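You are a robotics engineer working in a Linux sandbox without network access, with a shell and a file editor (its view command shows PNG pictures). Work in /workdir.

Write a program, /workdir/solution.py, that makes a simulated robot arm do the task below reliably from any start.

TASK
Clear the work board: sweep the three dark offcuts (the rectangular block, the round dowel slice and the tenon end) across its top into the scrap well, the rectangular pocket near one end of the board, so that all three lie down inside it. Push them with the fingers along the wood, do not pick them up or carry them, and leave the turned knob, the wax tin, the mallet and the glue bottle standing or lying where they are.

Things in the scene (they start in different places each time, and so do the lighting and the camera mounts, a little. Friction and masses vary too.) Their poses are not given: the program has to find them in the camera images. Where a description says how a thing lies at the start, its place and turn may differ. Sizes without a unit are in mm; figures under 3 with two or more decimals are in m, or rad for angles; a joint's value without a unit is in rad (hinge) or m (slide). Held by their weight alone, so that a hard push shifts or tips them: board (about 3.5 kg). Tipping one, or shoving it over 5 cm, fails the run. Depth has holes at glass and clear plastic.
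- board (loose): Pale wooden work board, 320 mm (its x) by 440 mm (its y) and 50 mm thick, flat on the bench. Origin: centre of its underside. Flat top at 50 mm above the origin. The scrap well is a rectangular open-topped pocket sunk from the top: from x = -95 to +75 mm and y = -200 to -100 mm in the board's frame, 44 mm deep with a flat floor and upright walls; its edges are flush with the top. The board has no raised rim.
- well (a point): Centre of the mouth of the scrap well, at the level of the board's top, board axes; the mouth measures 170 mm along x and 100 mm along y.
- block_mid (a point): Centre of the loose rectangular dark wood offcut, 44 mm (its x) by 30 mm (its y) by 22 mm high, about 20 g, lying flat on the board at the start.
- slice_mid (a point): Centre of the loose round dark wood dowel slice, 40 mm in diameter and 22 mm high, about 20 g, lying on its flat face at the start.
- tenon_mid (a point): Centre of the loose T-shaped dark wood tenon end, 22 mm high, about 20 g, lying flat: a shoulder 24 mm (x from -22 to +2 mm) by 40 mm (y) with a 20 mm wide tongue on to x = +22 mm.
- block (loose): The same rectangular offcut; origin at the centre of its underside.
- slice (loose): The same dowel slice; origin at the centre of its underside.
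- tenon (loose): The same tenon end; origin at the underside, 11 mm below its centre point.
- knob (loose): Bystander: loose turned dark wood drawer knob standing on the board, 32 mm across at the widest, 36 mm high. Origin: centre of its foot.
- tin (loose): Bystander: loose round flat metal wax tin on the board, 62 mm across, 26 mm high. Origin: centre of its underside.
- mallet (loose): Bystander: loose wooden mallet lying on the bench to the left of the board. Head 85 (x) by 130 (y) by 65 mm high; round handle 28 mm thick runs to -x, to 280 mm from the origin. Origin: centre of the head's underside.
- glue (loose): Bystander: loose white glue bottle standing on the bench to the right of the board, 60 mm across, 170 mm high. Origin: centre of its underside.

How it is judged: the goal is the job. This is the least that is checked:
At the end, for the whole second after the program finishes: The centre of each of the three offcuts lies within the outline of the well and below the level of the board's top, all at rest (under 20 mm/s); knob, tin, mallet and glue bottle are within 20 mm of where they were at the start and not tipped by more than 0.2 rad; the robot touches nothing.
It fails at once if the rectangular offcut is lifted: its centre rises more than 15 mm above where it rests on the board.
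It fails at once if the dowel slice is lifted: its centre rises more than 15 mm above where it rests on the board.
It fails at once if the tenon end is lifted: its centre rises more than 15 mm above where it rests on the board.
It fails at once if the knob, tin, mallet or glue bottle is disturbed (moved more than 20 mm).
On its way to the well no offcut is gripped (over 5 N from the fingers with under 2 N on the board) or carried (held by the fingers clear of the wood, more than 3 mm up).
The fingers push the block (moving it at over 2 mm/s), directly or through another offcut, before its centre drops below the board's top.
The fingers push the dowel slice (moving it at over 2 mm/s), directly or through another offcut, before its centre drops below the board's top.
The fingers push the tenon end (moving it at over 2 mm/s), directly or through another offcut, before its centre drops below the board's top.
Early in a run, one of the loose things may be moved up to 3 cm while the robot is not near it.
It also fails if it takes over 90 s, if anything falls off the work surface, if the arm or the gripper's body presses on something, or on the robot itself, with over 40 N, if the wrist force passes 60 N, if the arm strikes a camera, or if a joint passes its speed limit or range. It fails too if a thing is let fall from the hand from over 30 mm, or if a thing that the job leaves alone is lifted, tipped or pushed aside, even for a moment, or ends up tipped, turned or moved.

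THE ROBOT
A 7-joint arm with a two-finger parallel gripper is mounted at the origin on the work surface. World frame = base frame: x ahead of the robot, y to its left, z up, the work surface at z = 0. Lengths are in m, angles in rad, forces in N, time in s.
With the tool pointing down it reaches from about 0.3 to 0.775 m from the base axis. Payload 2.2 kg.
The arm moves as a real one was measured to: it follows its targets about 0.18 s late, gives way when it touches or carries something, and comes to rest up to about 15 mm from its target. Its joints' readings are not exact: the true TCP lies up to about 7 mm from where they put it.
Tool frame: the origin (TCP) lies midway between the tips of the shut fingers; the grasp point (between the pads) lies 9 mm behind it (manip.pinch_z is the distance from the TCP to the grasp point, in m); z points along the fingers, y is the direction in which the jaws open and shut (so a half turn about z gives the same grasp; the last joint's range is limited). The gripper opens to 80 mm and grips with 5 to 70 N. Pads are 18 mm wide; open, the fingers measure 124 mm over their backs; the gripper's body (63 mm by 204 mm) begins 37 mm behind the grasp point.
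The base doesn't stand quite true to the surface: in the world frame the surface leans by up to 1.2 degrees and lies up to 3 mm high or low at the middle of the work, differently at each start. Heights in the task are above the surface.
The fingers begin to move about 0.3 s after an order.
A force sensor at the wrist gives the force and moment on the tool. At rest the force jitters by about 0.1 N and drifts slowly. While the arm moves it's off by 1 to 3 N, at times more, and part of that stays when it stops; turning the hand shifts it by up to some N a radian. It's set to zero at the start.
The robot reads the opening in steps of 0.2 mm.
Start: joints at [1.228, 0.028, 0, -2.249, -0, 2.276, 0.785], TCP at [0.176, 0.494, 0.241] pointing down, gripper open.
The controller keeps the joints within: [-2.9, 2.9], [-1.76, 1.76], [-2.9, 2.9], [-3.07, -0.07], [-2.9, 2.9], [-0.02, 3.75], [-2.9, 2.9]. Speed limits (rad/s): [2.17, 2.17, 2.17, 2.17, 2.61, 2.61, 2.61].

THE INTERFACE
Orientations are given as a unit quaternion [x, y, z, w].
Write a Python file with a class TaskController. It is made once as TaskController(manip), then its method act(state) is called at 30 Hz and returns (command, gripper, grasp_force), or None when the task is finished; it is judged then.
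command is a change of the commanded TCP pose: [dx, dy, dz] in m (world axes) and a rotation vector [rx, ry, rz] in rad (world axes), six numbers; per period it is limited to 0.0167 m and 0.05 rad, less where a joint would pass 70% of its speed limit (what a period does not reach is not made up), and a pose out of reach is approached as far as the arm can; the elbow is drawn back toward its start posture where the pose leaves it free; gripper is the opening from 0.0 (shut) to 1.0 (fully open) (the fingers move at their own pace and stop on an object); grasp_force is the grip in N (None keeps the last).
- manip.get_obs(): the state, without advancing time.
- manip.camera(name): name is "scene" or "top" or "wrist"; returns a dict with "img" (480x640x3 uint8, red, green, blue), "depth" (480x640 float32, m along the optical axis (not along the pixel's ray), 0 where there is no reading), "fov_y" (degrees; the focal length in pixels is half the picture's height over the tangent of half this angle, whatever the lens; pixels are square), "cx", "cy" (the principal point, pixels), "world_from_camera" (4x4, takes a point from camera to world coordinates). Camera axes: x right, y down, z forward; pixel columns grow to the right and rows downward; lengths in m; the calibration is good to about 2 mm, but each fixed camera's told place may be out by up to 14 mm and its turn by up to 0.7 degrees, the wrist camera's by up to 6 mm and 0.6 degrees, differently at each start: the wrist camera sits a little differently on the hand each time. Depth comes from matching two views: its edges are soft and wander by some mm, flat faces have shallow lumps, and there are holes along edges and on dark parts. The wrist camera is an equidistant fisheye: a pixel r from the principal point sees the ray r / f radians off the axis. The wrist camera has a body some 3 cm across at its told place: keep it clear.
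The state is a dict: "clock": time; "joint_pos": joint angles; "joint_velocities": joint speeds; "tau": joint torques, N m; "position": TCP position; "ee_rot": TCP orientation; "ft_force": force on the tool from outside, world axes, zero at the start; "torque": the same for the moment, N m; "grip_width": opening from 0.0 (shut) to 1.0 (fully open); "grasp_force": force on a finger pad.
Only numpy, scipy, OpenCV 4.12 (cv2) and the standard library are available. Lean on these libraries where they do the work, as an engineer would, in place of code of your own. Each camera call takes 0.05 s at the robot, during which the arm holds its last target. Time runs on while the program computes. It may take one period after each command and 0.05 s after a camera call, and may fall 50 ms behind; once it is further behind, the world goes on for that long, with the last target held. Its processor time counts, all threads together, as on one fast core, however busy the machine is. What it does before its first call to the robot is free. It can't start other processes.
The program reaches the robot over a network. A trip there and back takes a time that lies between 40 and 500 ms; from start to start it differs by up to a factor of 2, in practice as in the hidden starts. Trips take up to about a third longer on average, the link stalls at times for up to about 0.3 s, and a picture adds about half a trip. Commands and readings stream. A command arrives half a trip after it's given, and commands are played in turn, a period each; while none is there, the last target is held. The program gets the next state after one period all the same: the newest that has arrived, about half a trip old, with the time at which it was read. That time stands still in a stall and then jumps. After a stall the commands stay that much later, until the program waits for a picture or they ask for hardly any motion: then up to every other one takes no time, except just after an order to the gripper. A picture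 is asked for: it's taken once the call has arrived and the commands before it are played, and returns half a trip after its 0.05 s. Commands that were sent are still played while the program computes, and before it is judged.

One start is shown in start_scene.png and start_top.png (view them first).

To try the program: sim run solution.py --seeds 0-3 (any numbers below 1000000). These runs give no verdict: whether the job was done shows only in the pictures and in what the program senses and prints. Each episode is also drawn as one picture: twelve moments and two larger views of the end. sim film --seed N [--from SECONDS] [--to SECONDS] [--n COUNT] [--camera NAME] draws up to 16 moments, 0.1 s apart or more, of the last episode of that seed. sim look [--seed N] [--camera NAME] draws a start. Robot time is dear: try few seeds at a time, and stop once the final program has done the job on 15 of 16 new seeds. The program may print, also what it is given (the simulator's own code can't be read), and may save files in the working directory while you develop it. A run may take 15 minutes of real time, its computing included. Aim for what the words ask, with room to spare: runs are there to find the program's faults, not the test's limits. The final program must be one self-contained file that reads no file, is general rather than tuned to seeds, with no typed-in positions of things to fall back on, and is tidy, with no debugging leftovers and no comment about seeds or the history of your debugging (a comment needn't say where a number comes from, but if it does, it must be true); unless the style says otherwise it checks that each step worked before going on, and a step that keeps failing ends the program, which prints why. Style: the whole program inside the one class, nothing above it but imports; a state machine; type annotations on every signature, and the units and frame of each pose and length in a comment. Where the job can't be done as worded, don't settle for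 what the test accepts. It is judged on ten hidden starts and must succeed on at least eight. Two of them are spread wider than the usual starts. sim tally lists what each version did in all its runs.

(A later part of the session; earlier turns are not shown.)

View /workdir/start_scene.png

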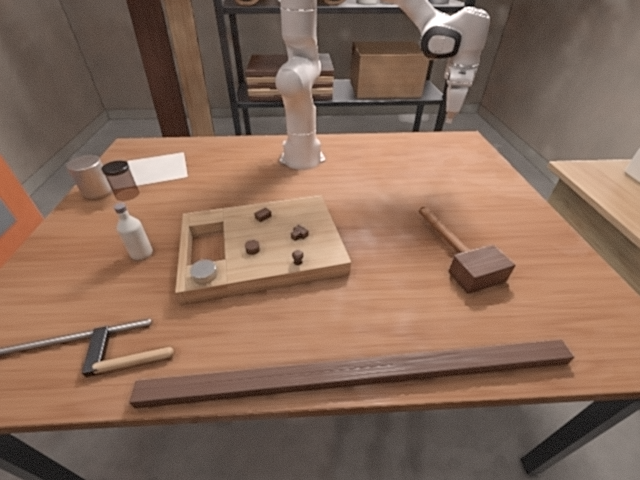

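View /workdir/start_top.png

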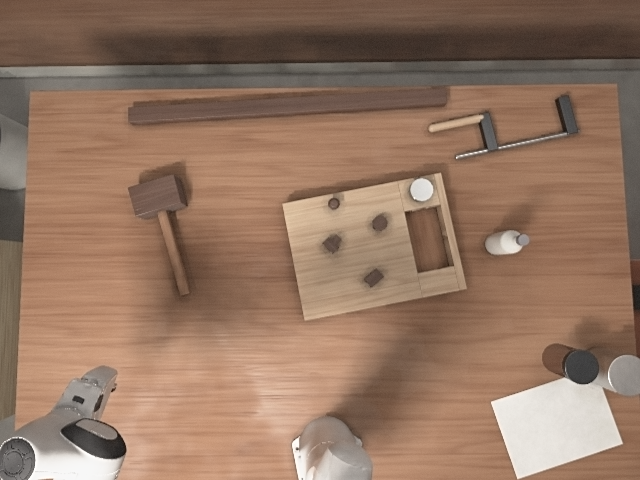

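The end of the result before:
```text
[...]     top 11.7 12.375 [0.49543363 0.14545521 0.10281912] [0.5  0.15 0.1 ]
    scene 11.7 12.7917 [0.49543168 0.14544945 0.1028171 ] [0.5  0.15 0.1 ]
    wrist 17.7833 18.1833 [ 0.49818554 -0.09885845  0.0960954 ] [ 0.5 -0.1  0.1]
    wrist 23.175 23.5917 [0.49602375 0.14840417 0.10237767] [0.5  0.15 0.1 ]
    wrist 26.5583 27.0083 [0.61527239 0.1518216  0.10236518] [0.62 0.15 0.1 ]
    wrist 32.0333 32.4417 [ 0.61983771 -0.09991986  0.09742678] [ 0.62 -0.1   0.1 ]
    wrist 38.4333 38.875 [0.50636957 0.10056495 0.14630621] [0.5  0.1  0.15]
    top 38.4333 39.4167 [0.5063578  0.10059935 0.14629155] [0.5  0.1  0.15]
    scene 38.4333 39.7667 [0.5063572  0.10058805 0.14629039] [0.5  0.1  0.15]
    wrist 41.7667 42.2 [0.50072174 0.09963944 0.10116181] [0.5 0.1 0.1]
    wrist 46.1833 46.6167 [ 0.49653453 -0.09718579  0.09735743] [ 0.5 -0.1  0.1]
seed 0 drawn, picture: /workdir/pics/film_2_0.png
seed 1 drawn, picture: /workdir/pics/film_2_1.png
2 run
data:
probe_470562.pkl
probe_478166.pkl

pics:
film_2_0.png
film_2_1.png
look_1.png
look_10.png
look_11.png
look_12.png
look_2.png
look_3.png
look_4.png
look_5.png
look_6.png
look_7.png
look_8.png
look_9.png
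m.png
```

```bash
cd /workdir; ls -l --time-style=full-iso data; cat > v.py <<'E'
import pickle,glob,cv2,numpy as np
from scipy.spatial.transform import Rotation as R
np.set_printoptions(precision=4,suppress=True)
for k,f in enumerate(sorted(glob.glob('data/probe*'))):
    log,pics=pickle.load(open(f,'rb'))
    for i,(n,o,c) in enumerate(pics[:4]):
        print(n,c['fov_y'],c['cx'],c['cy'],c.keys());print(c['world_from_camera'])
        if n=='wrist':
            T=np.eye(4);T[:3,:3]=R.from_quat(o['ee_rot']).as_matrix();T[:3,3]=o['position'];print(np.linalg.inv(T)@c['world_from_camera'])
    if k==0:
        def dv(c,a,b):
            d=c['depth'];v=cv2.applyColorMap(np.clip((d-a)/(b-a)*255,0,255).astype('u1'),cv2.COLORMAP_TURBO);v[d==0]=0;return v
        rows=[np.hstack([pics[i][2]['img'][...,::-1] for i in (3,6,9)]),np.hstack([dv(pics[i][2],0.03,.35) for i in (3,6,9)]),np.hstack([pics[i][2]['img'][...,::-1] for i in (10,11,16)])]
        cv2.imwrite('pics/a.png',np.vstack(rows))
E
python3 v.py
```

View /workdir/pics/a.png

```text
total 89712
-rw-r--r-- 1 agent agent 45928800 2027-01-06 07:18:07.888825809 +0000 probe_470562.pkl
-rw-r--r-- 1 agent agent 45928800 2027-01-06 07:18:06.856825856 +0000 probe_478166.pkl
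top 57.00337238914762 310.64781732155296 234.79901979903806 dict_keys(['img', 'depth', 'fov_y', 'cx', 'cy', 'world_from_camera'])
[[-0.0199 -0.9956  0.0912  0.4706]
 [-0.9998  0.0205  0.0048  0.0445]
 [-0.0067 -0.0911 -0.9958  1.2211]
 [ 0.      0.      0.      1.    ]]
scene 71.09949731545649 316.17505772851763 241.12473018208777 dict_keys(['img', 'depth', 'fov_y', 'cx', 'cy', 'world_from_camera'])
[[ 0.097   0.6495 -0.7542  1.2703]
 [ 0.9953 -0.0568  0.079  -0.0235]
 [ 0.0084 -0.7582 -0.6519  0.6486]
 [ 0.      0.      0.      1.    ]]
wrist 65.70646984690485 314.82599789858506 235.86188967484495 dict_keys(['img', 'depth', 'fov_y', 'cx', 'cy', 'world_from_camera'])
[[ 0.9416 -0.3182 -0.1101  0.2123]
 [-0.3367 -0.8893 -0.3094  0.5574]
 [ 0.0006  0.3284 -0.9446  0.3349]
 [ 0.      0.      0.      1.    ]]
[[-0.0006 -0.944  -0.3298  0.0711]
 [ 1.     -0.0007  0.0003  0.0126]
 [-0.0006 -0.3298  0.944  -0.0927]
 [ 0.      0.      0.      1.    ]]
wrist 65.70646984690485 314.82599789858506 235.86188967484495 dict_keys(['img', 'depth', 'fov_y', 'cx', 'cy', 'world_from_camera'])
[[ 0.9997 -0.0228  0.0066  0.5091]
 [-0.0191 -0.938  -0.3462  0.1217]
 [ 0.014   0.346  -0.9381  0.3421]
 [ 0.      0.      0.      1.    ]]
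[[-0.0005 -0.9441 -0.3295  0.0711]
 [ 1.     -0.0007  0.0004  0.0126]
 [-0.0006 -0.3295  0.9441 -0.0928]
 [ 0.      0.      0.      1.    ]]
top 57.00337238914762 310.64781732155296 234.79901979903806 dict_keys(['img', 'depth', 'fov_y', 'cx', 'cy', 'world_from_camera'])
[[-0.013  -0.9952  0.0971  0.4782]
 [-0.9999  0.0139  0.0084  0.0161]
 [-0.0097 -0.097  -0.9952  1.2071]
 [ 0.      0.      0.      1.    ]]
scene 71.09949731545649 316.17505772851763 241.12473018208777 dict_keys(['img', 'depth', 'fov_y', 'cx', 'cy', 'world_from_camera'])
[[ 0.0583  0.681  -0.73    1.2534]
 [ 0.9981 -0.0239  0.0574 -0.013 ]
 [ 0.0216 -0.7319 -0.681   0.708 ]
 [ 0.      0.      0.      1.    ]]
wrist 65.70646984690485 314.82599789858506 235.86188967484495 dict_keys(['img', 'depth', 'fov_y', 'cx', 'cy', 'world_from_camera'])
[[ 0.9416 -0.3182 -0.11    0.2123]
 [-0.3367 -0.8894 -0.3094  0.5574]
 [ 0.0006  0.3284 -0.9446  0.3349]
 [ 0.      0.      0.      1.    ]]
[[-0.0006 -0.944  -0.3298  0.0711]
 [ 1.     -0.0007  0.0003  0.0126]
 [-0.0006 -0.3298  0.944  -0.0927]
 [ 0.      0.      0.      1.    ]]
wrist 65.70646984690485 314.82599789858506 235.86188967484495 dict_keys(['img', 'depth', 'fov_y', 'cx', 'cy', 'world_from_camera'])
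[[ 0.9997 -0.0228  0.0066  0.5091]
 [-0.0191 -0.938  -0.3462  0.1217]
 [ 0.0141  0.346  -0.9381  0.3421]
 [ 0.      0.      0.      1.    ]]
[[-0.0006 -0.9441 -0.3296  0.0711]
 [ 1.     -0.0007  0.0004  0.0126]
 [-0.0006 -0.3296  0.9441 -0.0928]
 [ 0.      0.      0.      1.    ]]
```

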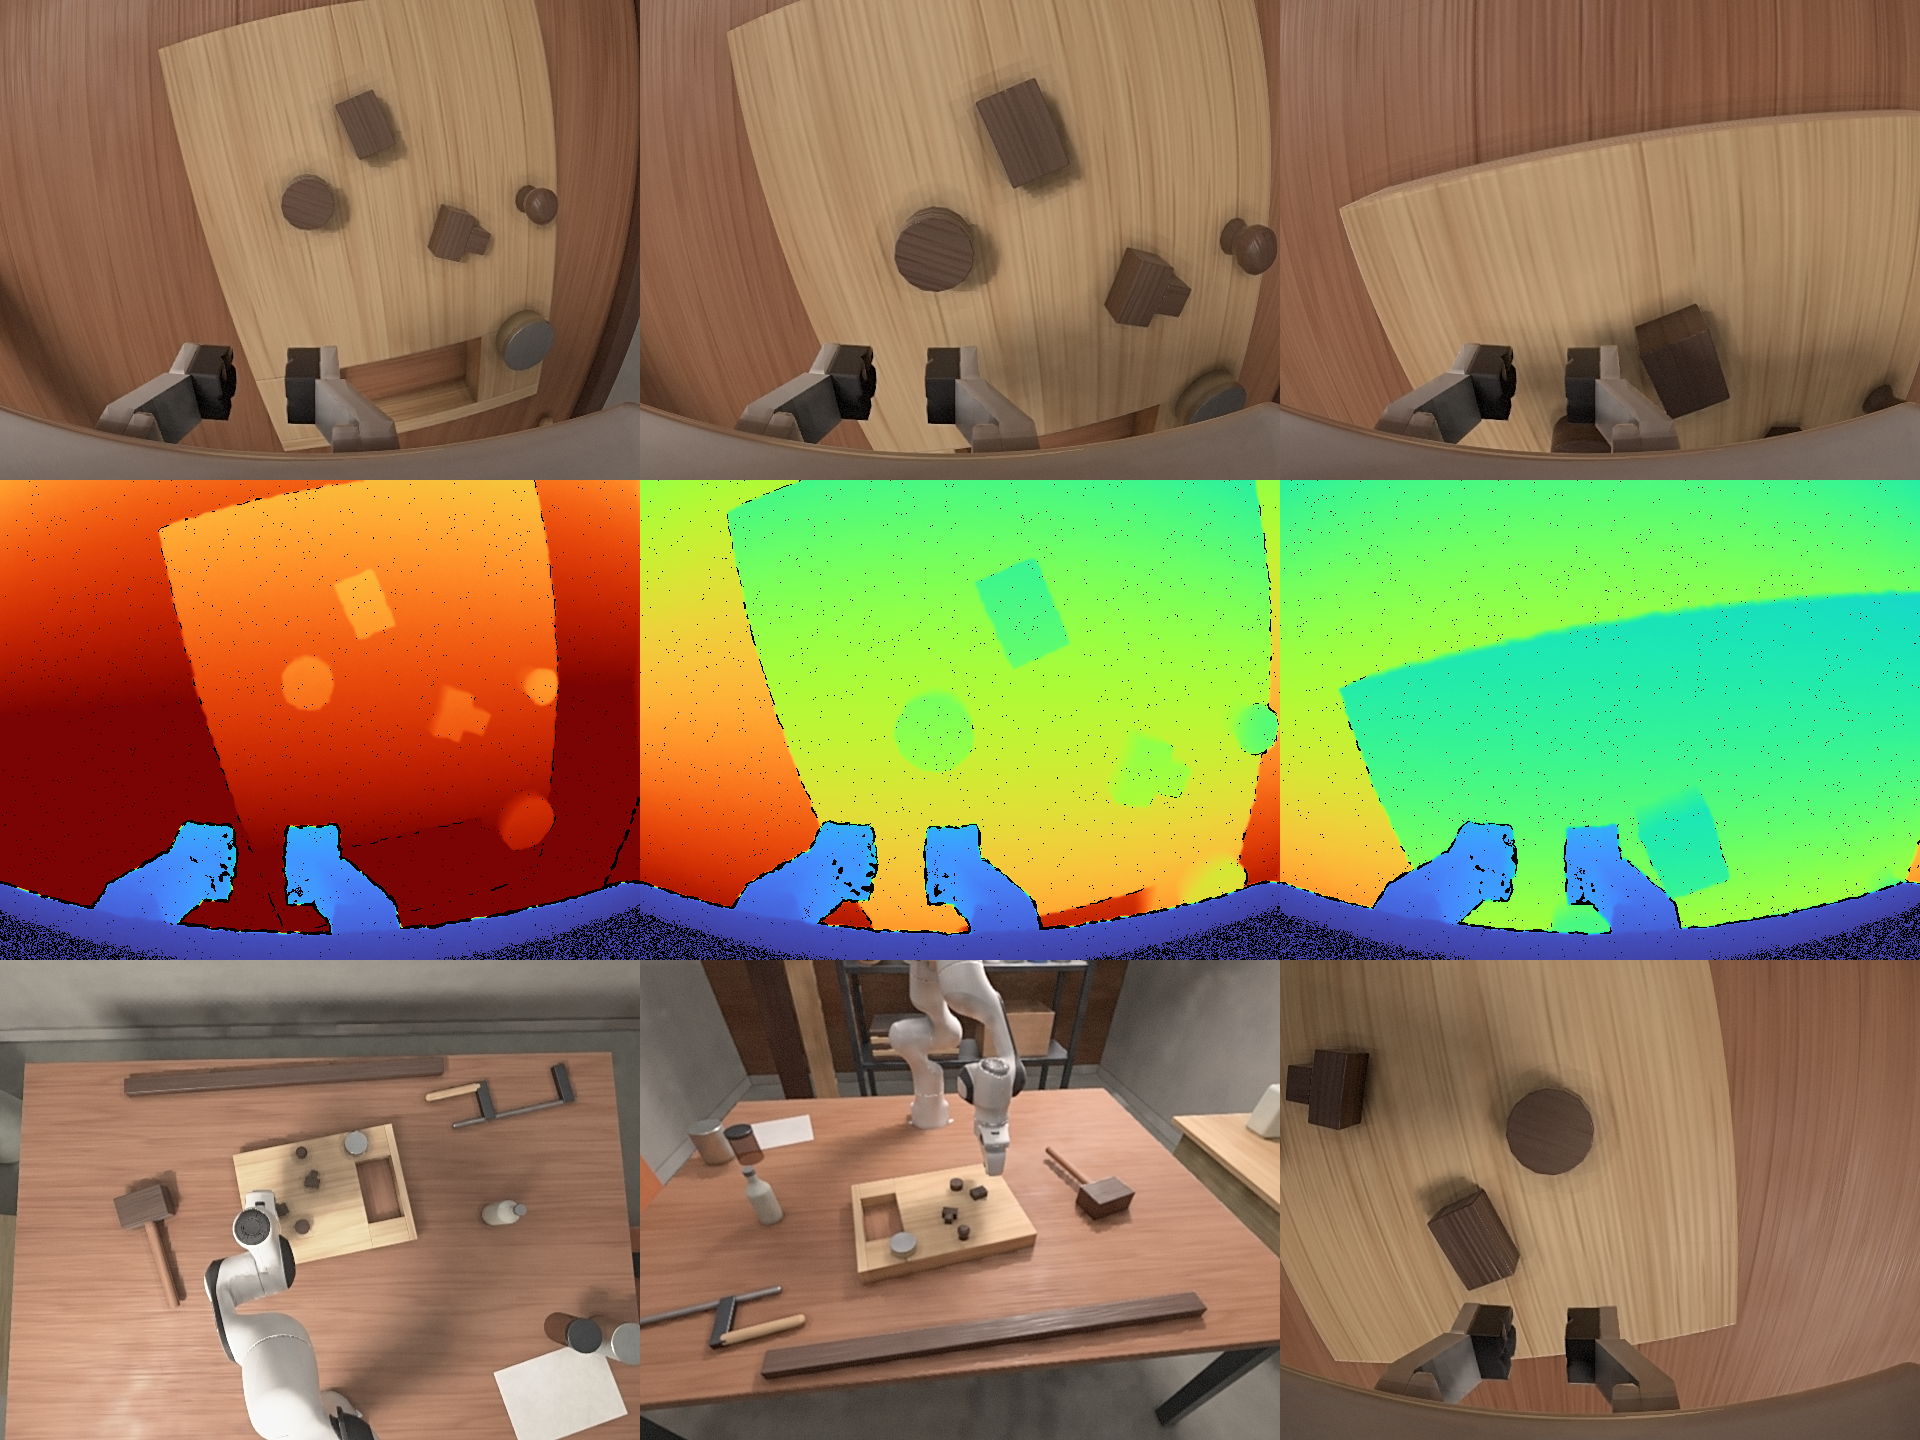

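```bash
cd /workdir; cat > v2.py <<'E'
import pickle,glob,cv2,numpy as np
from scipy.spatial.transform import Rotation as R
np.set_printoptions(precision=4,suppress=True,linewidth=200)
def cloud(n,c):
    v,u=np.mgrid[:480,:640];f=240/np.tan(np.radians(c['fov_y'])/2);x=(u-c['cx'])/f;y=(v-c['cy'])/f
    if n=='wrist':
        r=np.hypot(x,y)+1e-9;k=np.tan(r)/r;x=x*k;y=y*k
    d=c['depth'];P=np.dstack([x*d,y*d,d]);T=c['world_from_camera'];return P@T[:3,:3].T+T[:3,3],d>0
if __name__=='__main__':
  panels=[]
  for k,f in enumerate(sorted(glob.glob('data/probe*'))):
    log,pics=pickle.load(open(f,'rb'))
    for i,(n,o,c) in enumerate(pics):
        P,ok=cloud(n,c)
        m=ok&(abs(P[...,2]-.05)<.02)&(abs(P[...,0]-.55)<.2)&(abs(P[...,1])<.3)
        Q=P[m]
        if len(Q)<2000: continue
        p=o['position'];A=np.c_[Q[:,:2]-p[:2],np.ones(len(Q))];w=np.ones(len(Q),bool)
        for t in (.01,.005,.003,.003):
            co=np.linalg.lstsq(A[w],Q[w,2],rcond=None)[0];r=Q[:,2]-A@co;w=abs(r)<t
        print(i,n,p,co*1000,'at .5,0: %.1f'%(1000*(co@[.5-p[0],-p[1],1])),'sd %.2f'%(1000*r[w].std()),R.from_quat(o['ee_rot']).as_matrix()[:2,2]*1000)
        if i in(3,9):
            L=(P[ok]-p)@R.from_quat(o['ee_rot']).as_matrix();L=L[(abs(L[:,0])<.03)&(abs(L[:,1])<.05)&(L[:,2]>-.05)&(L[:,2]<.015)]
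            row=[]
            for a,b in((1,2),(0,2)):
                im=np.full((450,640,3),255,'u1')
                for g in range(-50,51,10):
                    cv2.line(im,(320+g*6,0),(320+g*6,450),(200,200,200) if g else (0,0,255));cv2.line(im,(0,330+g*6),(640,330+g*6),(200,200,200)if g else (0,0,255))
                im[(330+L[:,b]*6000).astype(int),(320+L[:,a]*6000).astype(int)]=0;row.append(im)
            if i==3: panels.append(np.hstack(row))
            print(o['grip_width'])
    if k==0:
        P,ok=cloud('top',pics[0][2]);h=cv2.applyColorMap(np.clip((P[...,2]+.02)/.12*255,0,255).astype('u1'),cv2.COLORMAP_TURBO);h[~ok]=0
        panels.append(cv2.resize(np.hstack([h[100:325,200:520],pics[0][2]['img'][100:325,200:520,::-1]]),None,fx=2,fy=2))
        for st,p,q in log[::10]: print('%.2f'%st['clock'],p,np.round((st['position']-p)*1000,1),np.round(st['ft_force'],1), np.round((R.from_quat(st['ee_rot'])*R.from_quat(q).inv()).as_rotvec()*1000))
  cv2.imwrite('pics/a.png',np.vstack(panels))
E
python3 v2.py
```

View /workdir/pics/a.png

```text
0 top [0.1766 0.4948 0.242 ] [-18.1269   9.3628  53.6896] at .5,0: 43.2 sd 1.60 [0.5227 1.4715]
1 scene [0.1766 0.4948 0.242 ] [-16.9897   3.9653  48.8639] at .5,0: 41.4 sd 1.39 [0.5259 1.4828]
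2 wrist [0.1766 0.4948 0.242 ] [-1.4343 -4.7208 57.1713] at .5,0: 59.0 sd 0.86 [0.5241 1.4824]
3 wrist [0.4963 0.0492 0.2505] [ -2.4425 -15.8322  55.725 ] at .5,0: 56.5 sd 0.76 [ 13.0728 -17.7553]
0.22126708074534157
4 top [0.4963 0.049  0.2504] [-17.8027   9.7328  43.5533] at .5,0: 43.0 sd 1.60 [ 12.9529 -18.0294]
5 scene [0.4963 0.049  0.2504] [-15.698    4.4182  41.7686] at .5,0: 41.5 sd 1.40 [ 12.9847 -18.0452]
6 wrist [0.5027 0.0503 0.1524] [ -2.9417 -13.9192  55.6409] at .5,0: 56.3 sd 0.69 [ -6.3108 -16.2204]
7 top [0.5027 0.0503 0.1524] [-18.4553  10.422   43.6215] at .5,0: 43.1 sd 1.60 [ -6.3517 -15.8619]
8 scene [0.5027 0.0503 0.1524] [-15.7355   3.5768  41.5462] at .5,0: 41.4 sd 1.38 [ -6.3523 -15.8357]
9 wrist [0.4954 0.1455 0.1028] [ -1.4782 -10.4808  55.5812] at .5,0: 57.1 sd 0.62 [-4.3549 -3.1831]
0.22126708074534157
10 top [0.4954 0.1455 0.1028] [-18.0378  11.3413  44.8975] at .5,0: 43.2 sd 1.58 [-4.3422 -3.1817]
11 scene [0.4954 0.1454 0.1028] [-14.7191   4.6276  42.0214] at .5,0: 41.3 sd 1.36 [-4.3563 -3.1841]
12 wrist [ 0.4982 -0.0989  0.0961] [ -6.6636 -16.0816  55.7558] at .5,0: 54.2 sd 0.66 [-12.138 -12.181]
13 wrist [0.496  0.1484 0.1024] [ -1.4515 -10.2481  55.4908] at .5,0: 57.0 sd 0.62 [6.5938 9.6362]
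14 wrist [0.6153 0.1518 0.1024] [ -0.4829 -14.11    54.132 ] at .5,0: 56.3 sd 0.62 [11.1665 -1.7478]
15 wrist [ 0.6198 -0.0999  0.0974] [ -5.8453 -19.6408  54.3802] at .5,0: 53.1 sd 0.67 [ -5.6287 -21.6103]
16 wrist [0.5064 0.1006 0.1463] [ 2.2647 -8.3157 55.475 ] at .5,0: 56.3 sd 0.68 [-16.5472  -2.6317]
17 top [0.5064 0.1006 0.1463] [-19.8153  11.7715  44.3011] at .5,0: 43.2 sd 1.59 [-16.6414  -2.2879]
18 scene [0.5064 0.1006 0.1463] [-17.9359   4.9855  42.1137] at .5,0: 41.7 sd 1.37 [-16.6508  -2.2811]
19 wrist [0.5007 0.0996 0.1012] [ 2.0284 -6.618  55.5016] at .5,0: 56.2 sd 0.65 [-12.1856  -0.1355]
20 wrist [ 0.4965 -0.0972  0.0974] [ -2.874  -12.0585  55.8028] at .5,0: 54.6 sd 0.65 [-13.1269   1.8273]
0.00 [0.1767 0.4946 0.242 ] [-0.1  0.2 -0. ] [0. 0. 0.] [ 0. -0. -0.]
1.24 [0.1935 0.4716 0.2424] [-16.9  23.2  -0.4] [0.  0.  0.1] [  0.  -0. -18.]
1.61 [0.2352 0.4142 0.2435] [-49.2  75.6  -2.5] [-0.9  2.  -0.6] [ -2.   1. -73.]
1.91 [0.2948 0.3322 0.2449] [-76.4 122.6  -5.7] [0.1 1.2 0.8] [ -13.    6. -119.]
2.26 [0.3619 0.2399 0.2466] [-83.  136.3  -3.9] [ 1.3  1.7 -0.1] [ -19.    8. -139.]
2.58 [0.4249 0.1532 0.2481] [-82.8 133.5  -3. ] [ 0.5  2.  -0.4] [ -18.    8. -144.]
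2.94 [0.473  0.0872 0.2493] [-66.6  95.3  -4. ] [0.2 0.3 0.1] [  -6.   11. -119.]
3.28 [0.4977 0.0531 0.2499] [-45.6  50.9   2.1] [ 1.4  1.  -0.4] [  3.  -6. -77.]
3.61 [0.5  0.05 0.25] [-15.3   9.8   1.6] [ 1.3  0.9 -0.9] [-10. -13. -36.]
3.93 [0.5  0.05 0.25] [-4. -2. -0.] [0.9 1.2 0. ] [-15. -12. -22.]
4.27 [0.5  0.05 0.25] [-3.7 -0.4  0.3] [ 0.9  1.3 -0.1] [-16. -13. -19.]
5.73 [0.5    0.05   0.2457] [-3.7 -1.   4.7] [0.8 1.2 0.1] [-18. -13. -19.]
6.08 [0.5    0.05   0.2219] [-3.8 -0.9 27.8] [1.1 1.  0.5] [-18. -12. -19.]
6.39 [0.5    0.05   0.1879] [-3.  -0.8 51.3] [0.5 1.5 0.7] [-20.  -1. -19.]
6.75 [0.5    0.05   0.1595] [ 1.6 -0.2 46.5] [1.4 1.1 0.3] [-23.   3. -18.]
7.06 [0.5  0.05 0.15] [ 1.9 -0.2 24.6] [ 1.2  0.8 -0.4] [-23.   5. -17.]
7.39 [0.5  0.05 0.15] [ 2.4 -0.3  4.8] [ 0.9  0.6 -0.2] [-24.   6. -17.]
7.73 [0.5  0.05 0.15] [ 2.7 -0.2  2.8] [0.9 1.3 0.3] [-22.   6. -17.]
8.07 [0.5    0.0501 0.1499] [ 2.7 -0.1  2.6] [1.1 1.2 0.3] [-19.   6. -18.]
9.53 [0.5   0.064 0.143] [  2.7 -13.6   9.4] [0.8 1.  0.4] [-16.   6. -18.]
9.86 [0.5    0.0948 0.1276] [  2.5 -36.7  23. ] [1.2 0.6 0.1] [-14.   4.  -4.]
10.18 [0.5   0.128 0.111] [  0.9 -50.9  28.3] [1.5 1.3 0.9] [-11.   4.  15.]
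10.53 [0.5    0.1481 0.101 ] [ -4.8 -35.9  19.2] [ 0.8  1.1 -0.6] [-7.  4. 17.]
10.85 [0.5  0.15 0.1 ] [ -6.3 -12.6   7.4] [0.8 2.1 0.3] [-4.  4. 15.]
11.21 [0.5  0.15 0.1 ] [-5.  -4.7  2.5] [1.1 1.1 0. ] [-3.  5. 12.]
11.54 [0.5  0.15 0.1 ] [-4.6 -4.5  2.8] [ 1.1  1.  -0. ] [-3.  4. 11.]
12.96 [0.5    0.1485 0.1   ] [-4.6 -3.   2.8] [ 1.3  0.8 -0. ] [-3.  4. 11.]
13.28 [0.5    0.1392 0.1   ] [-4.6  6.3  2.8] [ 1.1  0.8 -0.1] [-3.  4. 11.]
13.59 [0.5    0.1221 0.1   ] [-4.  21.4  2.8] [ 1.1  0.8 -0.2] [-3.  4.  7.]
13.95 [0.5    0.0985 0.1   ] [-0.9 34.   2.8] [ 0.7  1.5 -0.1] [ -3.   4. -15.]
14.29 [0.5    0.0698 0.1   ] [ 3.5 42.   2.4] [0.8 1.6 0.5] [ -5.   5. -26.]
14.56 [0.5    0.0381 0.1   ] [ 5.  51.9  0.3] [ 0.9  1.9 -0.3] [ -8.   8. -26.]
14.93 [0.5    0.0054 0.1   ] [ 6.5 50.4 -2.4] [0.8 1.  0.1] [-11.   9. -24.]
15.29 [ 0.5    -0.0258  0.1   ] [ 7.4 45.  -3.9] [ 0.5  1.5 -0.3] [-14.  11. -22.]
15.62 [ 0.5    -0.0537  0.1   ] [ 7.3 40.9 -4. ] [ 0.6  1.  -0.2] [-16.  12. -21.]
15.89 [ 0.5    -0.0761  0.1   ] [ 6.2 38.5 -3.9] [ 0.9  1.1 -0.7] [-17.  12. -19.]
16.28 [ 0.5    -0.0917  0.1   ] [ 3.2 24.6 -3.9] [ 1.2  1.5 -0.3] [-17.  13. -17.]
16.59 [ 0.5    -0.0993  0.1   ] [ 0.8 15.4 -3.8] [0.9 1.4 0. ] [-17.  13. -17.]
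16.93 [ 0.5 -0.1  0.1] [-1.2  4.5 -3.8] [1.1 1.2 0.1] [-16.  13. -17.]
17.25 [ 0.5 -0.1  0.1] [-1.9  0.8 -3.8] [ 1.1  1.5 -0. ] [-16.  13. -18.]
17.60 [ 0.5 -0.1  0.1] [-1.9  0.9 -3.8] [1.1 1.3 0.2] [-15.  13. -18.]
18.35 [ 0.5    -0.0985  0.1   ] [-1.8 -0.4 -3.9] [1.2 1.2 0.2] [-12.  12. -19.]
18.68 [ 0.5    -0.0892  0.1   ] [-1.7 -9.3 -3.9] [1.2 1.  0.2] [-12.  12. -18.]
19.02 [ 0.5    -0.0721  0.1   ] [ -0.7 -20.9  -4. ] [ 0.8  0.8 -0. ] [-9. 11. -9.]
19.34 [ 0.5    -0.0485  0.1   ] [  1.1 -33.9  -4.1] [ 1.2  1.  -0.4] [-4. 11.  9.]
19.66 [ 0.5    -0.0198  0.1   ] [  3.9 -43.1  -4.2] [0.3 0.9 0.3] [ 0. 10. 12.]
20.02 [0.5    0.0119 0.1   ] [  6.8 -44.   -4.2] [ 0.8  1.1 -0.2] [ 5. 10. 10.]
20.33 [0.5    0.0446 0.1   ] [  7.7 -47.1  -4.2] [ 1.1  1.  -0.4] [ 8. 10.  8.]
20.69 [0.5    0.0758 0.1   ] [  6.6 -42.7  -4.1] [0.8 0.8 0.5] [10. 11.  7.]
21.02 [0.5    0.1037 0.1   ] [  3.6 -39.3  -4. ] [1.3 0.9 0.2] [ 9. 11.  7.]
21.35 [0.5    0.1261 0.1   ] [ -0.8 -33.2  -4. ] [ 0.7  1.  -0.3] [ 8. 11.  7.]
21.68 [0.5    0.1417 0.1   ] [ -2.8 -25.   -2. ] [1.5 1.1 0.4] [9. 6. 6.]
22.02 [0.5    0.1493 0.1   ] [ -3.3 -14.9   0.6] [ 0.9  1.1 -0.2] [10. -1.  6.]
22.36 [0.5  0.15 0.1 ] [-3.7 -5.   2.3] [1.1 1.1 0.1] [11. -5.  5.]
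22.65 [0.5  0.15 0.1 ] [-3.9 -2.   2.5] [0.8 1.2 0.2] [12. -6.  6.]
23.00 [0.5  0.15 0.1 ] [-4.  -1.5  2.4] [0.9 1.3 0.4] [12. -6.  7.]
23.73 [0.5029 0.15   0.1   ] [-6.9 -1.6  2.4] [1.1 1.5 0.2] [ 9. -7.  8.]
24.09 [0.5199 0.15   0.1   ] [-22.8  -1.6   2.6] [ 0.7  1.2 -0.1] [ 9. -8.  7.]
24.43 [0.5475 0.15   0.1   ] [-39.7  -1.6   3.6] [ 1.1  0.7 -0.1] [  9. -11.   2.]
24.73 [0.5785 0.15   0.1   ] [-50.2  -1.1   4.5] [1.3 1.3 0. ] [  8. -13.  -7.]
25.08 [0.6046 0.15   0.1   ] [-44.6   0.2   4.8] [1.6 1.5 0.5] [  5. -13. -19.]
25.42 [0.6187 0.15   0.1   ] [-30.3   1.4   4.4] [0.7 1.3 0.6] [  1. -13. -25.]
25.72 [0.62 0.15 0.1 ] [-13.2   1.6   3.5] [ 1.5  0.8 -0.3] [ -0. -12. -26.]
26.07 [0.62 0.15 0.1 ] [-5.3  2.   2.3] [ 1.4  0.7 -0. ] [ -1. -11. -25.]
26.41 [0.62 0.15 0.1 ] [-4.8  2.1  2.4] [ 1.   0.8 -0.2] [ -1. -11. -25.]
27.19 [0.62   0.1485 0.1   ] [-4.7  3.4  2.4] [ 1.   0.9 -0.1] [ -2. -11. -25.]
27.54 [0.62   0.1392 0.1   ] [-4.6 12.2  2.4] [ 1.2  0.9 -0.1] [ -2. -11. -25.]
27.86 [0.62   0.1221 0.1   ] [-3.4 24.1  2.4] [1.1 1.6 0. ] [ -4. -12. -24.]
28.18 [0.62   0.0985 0.1   ] [-0.4 34.4  2.4] [ 1.   1.4 -0.1] [ -6. -12. -24.]
28.52 [0.62   0.0698 0.1   ] [ 3.8 41.7  2.4] [1.1 1.2 0.4] [ -9. -12. -24.]
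28.86 [0.62   0.0381 0.1   ] [ 6.3 46.9  0.9] [1.1 1.5 0.6] [-13.  -9. -23.]
29.21 [0.62   0.0054 0.1   ] [ 7.3 46.3 -1.3] [ 0.6  1.6 -0.6] [-18.  -3. -22.]
29.53 [ 0.62   -0.0258  0.1   ] [ 7.8 45.2 -2.4] [ 1.5  1.  -0.3] [-21.   1. -20.]
29.87 [ 0.62   -0.0537  0.1   ] [ 7.7 40.3 -2.6] [1.6 1.6 1. ] [-23.   2. -19.]
30.21 [ 0.62   -0.0761  0.1   ] [ 6.3 32.5 -2.6] [ 1.2  1.7 -0.6] [-22.   3. -19.]
30.54 [ 0.62   -0.0917  0.1   ] [ 4.1 23.6 -2.6] [ 1.   0.8 -0.2] [-22.   4. -19.]
30.88 [ 0.62   -0.0993  0.1   ] [ 1.9 13.2 -2.6] [ 0.8  1.  -0. ] [-22.   5. -18.]
31.18 [ 0.62 -0.1   0.1 ] [ 0.5  4.1 -2.6] [0.9 1.2 0.1] [-22.   5. -18.]
31.53 [ 0.62 -0.1   0.1 ] [-0.1  0.6 -2.6] [1.  0.9 0.1] [-22.   5. -18.]
31.88 [ 0.62 -0.1   0.1 ] [-0.1  0.6 -2.6] [0.8 1.  0.1] [-22.   5. -18.]
32.61 [ 0.6171 -0.0951  0.1012] [ 2.8 -4.8 -3.8] [0.7 1.1 0.2] [-22.   6.  19.]
32.94 [ 0.6001 -0.0669  0.1083] [ 19.7 -32.8 -10.8] [0.9 1.2 0.5] [-20.   8. 236.]
33.27 [ 0.5725 -0.0208  0.1198] [ 44.3 -63.6 -19.4] [ 2.3 -0.3  0.3] [ -8.   8. 469.]
33.62 [0.5415 0.0309 0.1327] [ 53.1 -66.8 -21.5] [ 0.3 -0.   0.1] [ -3.  13. 551.]
33.94 [0.5154 0.0743 0.1436] [ 49.2 -58.8 -19.3] [-2.  -1.  -0.3] [ -6.  16. 509.]
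34.23 [0.5013 0.0978 0.1495] [ 36.4 -38.9 -14.1] [-3.6 -1.4  0.4] [ -5.  16. 365.]
34.59 [0.5  0.1  0.15] [14.1 -6.4 -5.4] [-4.5 -0.3  0.2] [ -2.  16. 101.]
34.95 [0.5  0.1  0.15] [ 7.5 -0.3 -2.9] [-4.2 -0.7  0.3] [-1. 16. 16.]
35.27 [0.5  0.1  0.15] [ 7.2 -0.1 -3.2] [-4.5  0.   0.4] [-1. 16.  9.]
35.62 [0.5  0.1  0.15] [ 6.9  1.4 -3.2] [-4.6 -0.1  0.2] [ 1. 16. 48.]
35.93 [0.5  0.1  0.15] [ 6.9  1.3 -3.3] [-4.5 -0.1  0.6] [  4.  16. 261.]
36.27 [0.5  0.1  0.15] [ 7.   1.1 -3.3] [-5.1  0.4  0.1] [  5.  15. 478.]
36.62 [0.5  0.1  0.15] [ 6.9  0.9 -3.4] [-6.4  1.5  0. ] [  6.  15. 567.]
36.93 [0.5  0.1  0.15] [ 7.1 -1.1 -3.4] [-6.3  3.7  0.4] [  3.  16. 534.]
37.27 [0.5  0.1  0.15] [ 6.9 -1.1 -3.5] [-6.6  4.8  0.7] [ -1.  16. 343.]
37.60 [0.5  0.1  0.15] [ 6.8 -0.9 -3.5] [-5.8  5.8  0.5] [ -4.  16. 105.]
37.94 [0.5  0.1  0.15] [ 6.8 -0.9 -3.5] [-5.9  6.2  0.4] [-5. 16. 20.]
38.27 [0.5  0.1  0.15] [ 6.7 -0.8 -3.5] [-5.4  5.8  0.2] [-5. 16. 13.]
39.85 [0.5    0.1    0.1452] [6.4 0.6 1.1] [-5.3  5.9  0.3] [-2. 17. 11.]
40.24 [0.5    0.1    0.1224] [ 6.3  0.6 23.8] [-5.4  6.   0.5] [-2. 17. 11.]
40.61 [0.5    0.1    0.1022] [ 2.6  0.  36.3] [-5.5  5.6  0.6] [-0. 11. 11.]
40.93 [0.5 0.1 0.1] [ 1.1 -0.6 14.2] [-6.2  5.5  0.3] [-4. 11. 11.]
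41.27 [0.5 0.1 0.1] [ 0.6 -0.8  1.2] [-5.7  6.   0.4] [-5. 12. 11.]
41.60 [0.5 0.1 0.1] [ 0.8 -0.6  1.2] [-5.8  6.   0.6] [-3. 12. 11.]
42.39 [0.5    0.0978 0.1   ] [0.7 1.8 1.2] [-5.9  5.8  0.7] [ 0. 12. 10.]
42.73 [0.5    0.0848 0.1   ] [ 0.8 14.3  1.1] [-5.9  5.9  0.6] [ 1. 12.  9.]
43.05 [0.5    0.0616 0.1   ] [ 2.3 29.6  1.1] [-5.7  5.5  0.4] [ 1. 12. -7.]
43.38 [0.5    0.0309 0.1   ] [ 3.7 45.   0.3] [-5.9  5.8  1. ] [  1.  13. -28.]
43.73 [ 0.5    -0.0035  0.1   ] [ 4.8 50.7 -1.7] [-5.9  5.9  0.3] [  1.  14. -30.]
44.06 [ 0.5    -0.0375  0.1   ] [ 5.5 50.6 -2.7] [-5.7  5.8  0.6] [ -0.  15. -29.]
44.39 [ 0.5    -0.0669  0.1   ] [ 5.1 44.7 -2.7] [-6.   5.9  0.3] [ -2.  15. -27.]
44.73 [ 0.5    -0.0883  0.1   ] [ 2.7 33.6 -2.6] [-5.6  5.9  0.2] [ -3.  15. -26.]
45.06 [ 0.5   -0.099  0.1  ] [-0.3 20.7 -2.6] [-5.6  5.7 -0.2] [ -3.  14. -24.]
45.39 [ 0.5 -0.1  0.1] [-2.7  6.9 -2.5] [-5.2  5.9  0.5] [ -3.  14. -24.]
45.72 [ 0.5 -0.1  0.1] [-3.6  2.4 -2.5] [-5.7  5.4  0.2] [ -2.  14. -25.]
46.05 [ 0.5 -0.1  0.1] [-3.5  2.5 -2.5] [-6.   5.8  0.3] [ -1.  14. -25.]
0 top [0.1766 0.4948 0.242 ] [-2.3382 13.781  59.7805] at .5,0: 52.2 sd 1.59 [0.5152 1.4797]
1 scene [0.1766 0.4948 0.242 ] [-5.3388 19.5121 77.1172] at .5,0: 65.7 sd 1.37 [0.5329 1.5001]
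2 wrist [0.1766 0.4948 0.242 ] [13.6337 16.3523 62.4853] at .5,0: 58.8 sd 0.90 [0.5316 1.4833]
3 wrist [0.4963 0.0492 0.2505] [ 7.4979 -2.7955 60.2358] at .5,0: 60.4 sd 0.75 [ 13.1158 -17.7075]
0.22126708074534157
4 top [0.4964 0.049  0.2504] [-2.1678 14.1591 52.9914] at .5,0: 52.3 sd 1.59 [ 12.97   -18.0286]
5 scene [0.4963 0.049  0.2504] [-6.3348 19.0371 66.7545] at .5,0: 65.8 sd 1.35 [ 12.9762 -18.0462]
6 wrist [0.5027 0.0503 0.1524] [ 6.9739 -1.0935 59.4941] at .5,0: 59.5 sd 0.68 [ -6.2911 -16.5409]
7 top [0.5027 0.0503 0.1524] [-1.3203 13.405  52.8577] at .5,0: 52.2 sd 1.57 [ -6.3592 -15.8811]
8 scene [0.5027 0.0503 0.1524] [-5.2837 20.1987 66.6275] at .5,0: 65.6 sd 1.35 [ -6.3457 -15.8476]
9 wrist [0.4954 0.1454 0.1028] [ 8.4166  2.7074 60.1229] at .5,0: 59.8 sd 0.61 [-4.3489 -3.1959]
0.22126708074534157
10 top [0.4954 0.1455 0.1028] [-3.053  15.1305 54.6082] at .5,0: 52.4 sd 1.57 [-4.3568 -3.1905]
11 scene [0.4954 0.1455 0.1028] [-4.8217 20.5783 68.814 ] at .5,0: 65.8 sd 1.36 [-4.3531 -3.1896]
12 wrist [ 0.4982 -0.0989  0.0961] [ 3.8688 -3.2032 57.3596] at .5,0: 57.0 sd 0.66 [-12.1353 -12.2075]
13 wrist [0.496  0.1484 0.1024] [ 8.4485  2.9822 60.1379] at .5,0: 59.7 sd 0.61 [6.599  9.6579]
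14 wrist [0.6153 0.1518 0.1024] [ 9.5636 -1.3437 60.7431] at .5,0: 59.8 sd 0.61 [11.1801 -1.734 ]
15 wrist [ 0.6198 -0.1     0.0974] [ 4.7419 -5.7773 57.9654] at .5,0: 56.8 sd 0.66 [ -5.635  -21.6003]
16 wrist [0.5064 0.1006 0.1463] [24.4663  3.2071 60.0339] at .5,0: 59.6 sd 0.68 [-16.4884  -2.7954]
17 top [0.5064 0.1005 0.1463] [-0.8425 14.0789 53.7409] at .5,0: 52.3 sd 1.59 [-16.6209  -2.3263]
18 scene [0.5064 0.1006 0.1463] [-5.4214 21.2686 67.7615] at .5,0: 65.7 sd 1.36 [-16.6404  -2.265 ]
19 wrist [0.5007 0.0996 0.1011] [24.1573  4.9957 59.6491] at .5,0: 59.1 sd 0.64 [-12.1889  -0.1821]
20 wrist [ 0.4965 -0.0972  0.0973] [19.9221  0.2584 57.4421] at .5,0: 57.5 sd 0.70 [-13.1204   1.8902]
```

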